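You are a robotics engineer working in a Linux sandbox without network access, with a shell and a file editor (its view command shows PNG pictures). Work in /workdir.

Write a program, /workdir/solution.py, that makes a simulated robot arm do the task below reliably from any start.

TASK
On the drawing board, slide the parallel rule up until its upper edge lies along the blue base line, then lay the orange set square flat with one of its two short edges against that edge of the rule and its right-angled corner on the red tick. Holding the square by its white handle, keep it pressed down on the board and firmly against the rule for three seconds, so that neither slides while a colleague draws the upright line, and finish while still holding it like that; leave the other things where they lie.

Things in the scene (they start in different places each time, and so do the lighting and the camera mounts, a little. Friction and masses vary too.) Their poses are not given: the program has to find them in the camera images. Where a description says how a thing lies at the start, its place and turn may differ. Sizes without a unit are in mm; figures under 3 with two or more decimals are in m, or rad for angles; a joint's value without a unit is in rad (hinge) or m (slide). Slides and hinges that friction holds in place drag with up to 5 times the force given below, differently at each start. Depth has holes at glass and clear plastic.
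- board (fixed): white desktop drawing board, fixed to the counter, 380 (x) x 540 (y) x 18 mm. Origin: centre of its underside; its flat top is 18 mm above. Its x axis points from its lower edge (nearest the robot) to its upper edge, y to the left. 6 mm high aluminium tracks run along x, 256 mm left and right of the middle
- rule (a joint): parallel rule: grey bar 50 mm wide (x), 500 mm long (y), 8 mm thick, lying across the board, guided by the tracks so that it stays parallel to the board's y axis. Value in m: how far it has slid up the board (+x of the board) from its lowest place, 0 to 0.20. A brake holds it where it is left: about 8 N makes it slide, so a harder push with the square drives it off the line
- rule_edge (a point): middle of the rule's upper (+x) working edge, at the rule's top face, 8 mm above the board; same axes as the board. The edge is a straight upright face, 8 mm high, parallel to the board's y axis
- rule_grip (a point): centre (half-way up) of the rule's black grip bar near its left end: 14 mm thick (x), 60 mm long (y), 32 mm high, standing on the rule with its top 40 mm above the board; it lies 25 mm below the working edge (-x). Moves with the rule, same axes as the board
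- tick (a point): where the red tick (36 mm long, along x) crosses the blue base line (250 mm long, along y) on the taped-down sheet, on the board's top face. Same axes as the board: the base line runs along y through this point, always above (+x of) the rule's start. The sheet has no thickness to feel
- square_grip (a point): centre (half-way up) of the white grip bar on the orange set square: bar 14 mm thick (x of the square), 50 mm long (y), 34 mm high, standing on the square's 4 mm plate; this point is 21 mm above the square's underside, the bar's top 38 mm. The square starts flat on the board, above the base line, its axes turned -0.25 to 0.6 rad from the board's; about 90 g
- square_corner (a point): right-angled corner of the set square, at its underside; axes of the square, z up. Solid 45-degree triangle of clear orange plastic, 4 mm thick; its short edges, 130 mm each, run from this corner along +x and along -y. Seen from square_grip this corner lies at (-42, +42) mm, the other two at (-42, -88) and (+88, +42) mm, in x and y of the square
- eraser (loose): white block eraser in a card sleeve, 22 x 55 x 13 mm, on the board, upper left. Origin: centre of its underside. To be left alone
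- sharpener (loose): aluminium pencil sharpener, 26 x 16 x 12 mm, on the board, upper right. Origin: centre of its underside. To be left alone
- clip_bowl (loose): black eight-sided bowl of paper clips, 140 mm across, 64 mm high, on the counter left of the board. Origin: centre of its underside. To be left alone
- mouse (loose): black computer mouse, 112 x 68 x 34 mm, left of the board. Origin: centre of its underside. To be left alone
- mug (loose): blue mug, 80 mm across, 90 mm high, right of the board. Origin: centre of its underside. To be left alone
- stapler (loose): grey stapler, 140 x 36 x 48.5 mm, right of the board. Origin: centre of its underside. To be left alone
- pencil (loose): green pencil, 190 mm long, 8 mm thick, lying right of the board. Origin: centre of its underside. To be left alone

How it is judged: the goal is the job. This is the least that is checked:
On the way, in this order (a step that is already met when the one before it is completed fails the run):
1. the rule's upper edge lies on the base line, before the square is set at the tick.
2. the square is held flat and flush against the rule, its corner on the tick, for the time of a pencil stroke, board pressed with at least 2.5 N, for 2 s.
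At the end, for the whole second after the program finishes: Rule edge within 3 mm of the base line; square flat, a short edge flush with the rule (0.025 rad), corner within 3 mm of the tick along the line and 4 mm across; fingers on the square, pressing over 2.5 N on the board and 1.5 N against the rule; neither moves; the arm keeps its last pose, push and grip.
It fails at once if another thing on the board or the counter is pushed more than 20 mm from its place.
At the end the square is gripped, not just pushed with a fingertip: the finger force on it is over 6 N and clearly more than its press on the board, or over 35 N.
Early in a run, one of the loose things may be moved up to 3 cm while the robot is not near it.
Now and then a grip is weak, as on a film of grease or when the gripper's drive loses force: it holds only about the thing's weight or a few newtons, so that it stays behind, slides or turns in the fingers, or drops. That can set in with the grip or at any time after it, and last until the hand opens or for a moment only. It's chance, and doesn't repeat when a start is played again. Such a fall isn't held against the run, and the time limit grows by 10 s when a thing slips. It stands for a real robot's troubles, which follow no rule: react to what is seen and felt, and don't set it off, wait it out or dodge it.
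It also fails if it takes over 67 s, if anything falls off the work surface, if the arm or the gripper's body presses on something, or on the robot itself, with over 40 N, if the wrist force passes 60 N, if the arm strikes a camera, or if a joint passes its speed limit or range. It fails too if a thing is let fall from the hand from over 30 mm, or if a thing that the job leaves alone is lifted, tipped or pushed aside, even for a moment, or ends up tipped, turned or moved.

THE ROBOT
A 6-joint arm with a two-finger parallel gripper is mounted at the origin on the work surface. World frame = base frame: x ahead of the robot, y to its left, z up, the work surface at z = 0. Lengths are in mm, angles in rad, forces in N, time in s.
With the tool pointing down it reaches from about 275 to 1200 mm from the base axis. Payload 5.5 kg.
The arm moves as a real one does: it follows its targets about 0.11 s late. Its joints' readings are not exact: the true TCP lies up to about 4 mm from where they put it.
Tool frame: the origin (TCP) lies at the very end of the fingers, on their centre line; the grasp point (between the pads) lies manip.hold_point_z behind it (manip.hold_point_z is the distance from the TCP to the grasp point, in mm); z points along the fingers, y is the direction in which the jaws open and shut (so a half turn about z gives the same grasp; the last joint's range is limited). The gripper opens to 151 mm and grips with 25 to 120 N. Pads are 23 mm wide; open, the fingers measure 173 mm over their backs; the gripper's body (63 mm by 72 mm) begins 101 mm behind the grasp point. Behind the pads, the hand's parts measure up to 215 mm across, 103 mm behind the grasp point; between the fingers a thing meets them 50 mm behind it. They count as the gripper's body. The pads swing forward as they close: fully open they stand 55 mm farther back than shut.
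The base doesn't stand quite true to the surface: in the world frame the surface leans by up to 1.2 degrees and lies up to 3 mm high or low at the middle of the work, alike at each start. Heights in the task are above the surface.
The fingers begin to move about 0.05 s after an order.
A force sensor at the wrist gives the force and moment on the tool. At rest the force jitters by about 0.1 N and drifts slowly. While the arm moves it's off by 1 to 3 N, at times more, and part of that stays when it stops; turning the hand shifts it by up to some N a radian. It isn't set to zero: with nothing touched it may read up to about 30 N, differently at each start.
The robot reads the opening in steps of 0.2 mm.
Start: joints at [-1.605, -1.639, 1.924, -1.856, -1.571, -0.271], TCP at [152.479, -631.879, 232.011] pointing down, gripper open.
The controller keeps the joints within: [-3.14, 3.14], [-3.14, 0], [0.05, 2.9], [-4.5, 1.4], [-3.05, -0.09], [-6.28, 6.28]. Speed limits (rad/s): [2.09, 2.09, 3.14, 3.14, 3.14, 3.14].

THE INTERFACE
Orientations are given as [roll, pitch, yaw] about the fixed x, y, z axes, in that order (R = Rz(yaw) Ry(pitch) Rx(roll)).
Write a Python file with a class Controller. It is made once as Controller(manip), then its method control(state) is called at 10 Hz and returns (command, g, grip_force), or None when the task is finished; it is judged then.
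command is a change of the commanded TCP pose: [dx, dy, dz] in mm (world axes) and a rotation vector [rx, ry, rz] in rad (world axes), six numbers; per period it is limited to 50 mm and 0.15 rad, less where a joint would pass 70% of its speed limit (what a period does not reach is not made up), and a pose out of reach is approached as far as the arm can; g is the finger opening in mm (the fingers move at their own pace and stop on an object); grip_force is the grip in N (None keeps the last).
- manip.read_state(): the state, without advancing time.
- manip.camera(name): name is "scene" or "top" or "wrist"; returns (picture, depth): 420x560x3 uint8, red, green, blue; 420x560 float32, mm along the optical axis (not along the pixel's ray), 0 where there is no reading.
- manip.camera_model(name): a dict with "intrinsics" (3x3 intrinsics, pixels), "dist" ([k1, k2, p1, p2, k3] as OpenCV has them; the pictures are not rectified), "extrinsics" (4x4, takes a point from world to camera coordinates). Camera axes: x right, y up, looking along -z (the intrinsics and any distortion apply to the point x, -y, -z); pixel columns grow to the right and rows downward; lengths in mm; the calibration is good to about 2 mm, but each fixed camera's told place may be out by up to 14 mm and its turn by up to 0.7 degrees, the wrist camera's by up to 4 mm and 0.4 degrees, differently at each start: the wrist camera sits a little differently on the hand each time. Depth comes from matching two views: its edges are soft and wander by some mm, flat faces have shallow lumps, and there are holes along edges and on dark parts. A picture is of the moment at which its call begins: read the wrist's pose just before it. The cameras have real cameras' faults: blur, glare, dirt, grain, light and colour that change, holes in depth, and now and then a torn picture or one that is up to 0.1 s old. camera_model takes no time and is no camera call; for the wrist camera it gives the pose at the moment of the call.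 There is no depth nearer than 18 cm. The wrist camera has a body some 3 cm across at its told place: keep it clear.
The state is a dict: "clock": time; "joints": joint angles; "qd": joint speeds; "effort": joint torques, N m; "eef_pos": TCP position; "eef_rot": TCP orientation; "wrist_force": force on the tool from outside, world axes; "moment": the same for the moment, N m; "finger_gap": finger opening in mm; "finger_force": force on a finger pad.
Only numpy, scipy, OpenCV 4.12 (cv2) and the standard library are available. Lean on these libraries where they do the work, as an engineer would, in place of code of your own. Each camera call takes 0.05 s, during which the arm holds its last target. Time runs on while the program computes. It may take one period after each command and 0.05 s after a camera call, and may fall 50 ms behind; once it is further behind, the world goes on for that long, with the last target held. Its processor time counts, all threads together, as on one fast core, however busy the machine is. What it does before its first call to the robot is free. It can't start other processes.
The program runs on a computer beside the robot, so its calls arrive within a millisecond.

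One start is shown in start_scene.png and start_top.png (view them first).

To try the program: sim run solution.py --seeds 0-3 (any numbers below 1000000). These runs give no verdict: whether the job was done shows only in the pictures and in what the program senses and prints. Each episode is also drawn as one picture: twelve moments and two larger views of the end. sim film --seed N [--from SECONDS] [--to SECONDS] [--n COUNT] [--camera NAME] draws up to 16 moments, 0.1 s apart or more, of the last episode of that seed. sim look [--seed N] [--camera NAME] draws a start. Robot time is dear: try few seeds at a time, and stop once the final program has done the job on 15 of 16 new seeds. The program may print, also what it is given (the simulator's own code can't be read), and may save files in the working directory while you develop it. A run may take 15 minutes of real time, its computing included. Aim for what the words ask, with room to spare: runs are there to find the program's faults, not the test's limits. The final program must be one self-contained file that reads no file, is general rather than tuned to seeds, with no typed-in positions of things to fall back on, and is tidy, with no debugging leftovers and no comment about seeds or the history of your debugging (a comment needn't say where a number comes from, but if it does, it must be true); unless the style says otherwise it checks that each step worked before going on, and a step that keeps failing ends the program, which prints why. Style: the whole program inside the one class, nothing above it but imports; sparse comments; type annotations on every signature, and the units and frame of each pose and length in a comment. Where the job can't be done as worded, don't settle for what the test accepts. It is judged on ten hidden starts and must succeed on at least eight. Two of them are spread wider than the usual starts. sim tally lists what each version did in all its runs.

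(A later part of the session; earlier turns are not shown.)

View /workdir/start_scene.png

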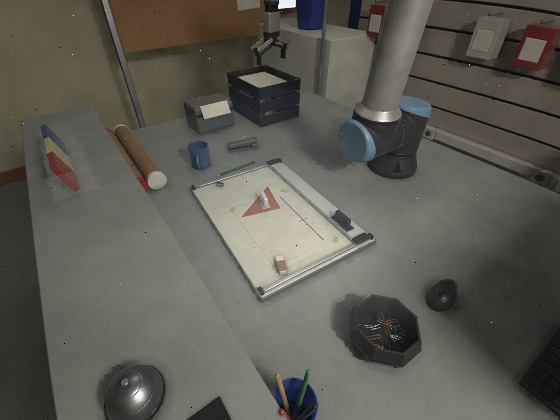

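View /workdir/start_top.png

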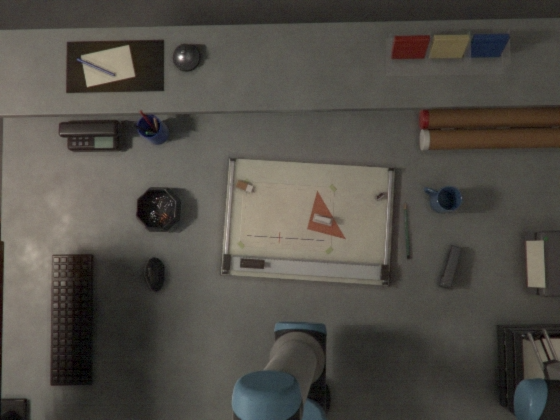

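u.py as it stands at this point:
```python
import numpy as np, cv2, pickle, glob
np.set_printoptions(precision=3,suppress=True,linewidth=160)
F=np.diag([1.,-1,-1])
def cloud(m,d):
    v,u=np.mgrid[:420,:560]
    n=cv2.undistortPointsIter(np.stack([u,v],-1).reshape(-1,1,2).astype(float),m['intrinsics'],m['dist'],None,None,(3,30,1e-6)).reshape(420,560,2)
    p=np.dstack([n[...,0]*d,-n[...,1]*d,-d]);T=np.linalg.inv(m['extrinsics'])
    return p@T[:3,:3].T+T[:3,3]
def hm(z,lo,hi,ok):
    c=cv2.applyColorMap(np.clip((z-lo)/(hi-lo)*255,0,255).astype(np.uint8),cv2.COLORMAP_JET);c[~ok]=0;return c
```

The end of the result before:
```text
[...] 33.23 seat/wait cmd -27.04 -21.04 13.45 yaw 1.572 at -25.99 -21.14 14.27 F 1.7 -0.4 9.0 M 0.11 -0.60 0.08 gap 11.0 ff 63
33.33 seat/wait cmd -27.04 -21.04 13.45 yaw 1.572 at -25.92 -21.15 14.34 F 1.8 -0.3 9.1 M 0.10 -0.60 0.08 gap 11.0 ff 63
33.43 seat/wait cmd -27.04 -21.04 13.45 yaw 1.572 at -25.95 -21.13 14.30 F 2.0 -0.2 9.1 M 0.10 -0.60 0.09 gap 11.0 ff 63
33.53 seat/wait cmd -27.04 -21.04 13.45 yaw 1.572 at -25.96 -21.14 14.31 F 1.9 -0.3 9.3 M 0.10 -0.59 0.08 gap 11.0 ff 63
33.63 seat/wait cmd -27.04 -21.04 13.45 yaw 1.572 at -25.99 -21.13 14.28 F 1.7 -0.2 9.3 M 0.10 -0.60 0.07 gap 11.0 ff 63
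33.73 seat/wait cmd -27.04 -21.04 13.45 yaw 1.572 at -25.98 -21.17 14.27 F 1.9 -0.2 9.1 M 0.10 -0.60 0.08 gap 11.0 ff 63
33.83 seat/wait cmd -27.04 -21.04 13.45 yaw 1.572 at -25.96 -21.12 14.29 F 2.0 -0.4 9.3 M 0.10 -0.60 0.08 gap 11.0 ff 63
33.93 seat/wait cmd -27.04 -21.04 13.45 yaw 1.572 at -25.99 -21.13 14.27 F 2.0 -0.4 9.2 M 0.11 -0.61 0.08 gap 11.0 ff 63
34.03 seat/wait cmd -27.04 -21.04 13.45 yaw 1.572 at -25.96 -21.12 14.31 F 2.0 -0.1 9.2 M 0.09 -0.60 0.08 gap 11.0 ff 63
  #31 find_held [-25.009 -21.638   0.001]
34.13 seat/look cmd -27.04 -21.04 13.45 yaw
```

View /workdir/pics/film_6_2.png

```bash
cd /workdir; cat > v.py <<'E'
import sys
from u import *
L=pickle.load(open('d/R%s.pkl'%sys.argv[1],'rb'))
I=[cv2.resize(L[int(i)]['view']['picture'][:280,90:470,::-1],None,fx=2,fy=2,interpolation=2) for i in sys.argv[2:]]
if len(I)%2:I.append(I[0]*0)
cv2.imwrite('m.png',np.vstack([np.hstack(I[i:i+2]) for i in range(0,len(I),2)]))
E
python3 v.py 2 5 15 19 21 29 31
```

View /workdir/m.png

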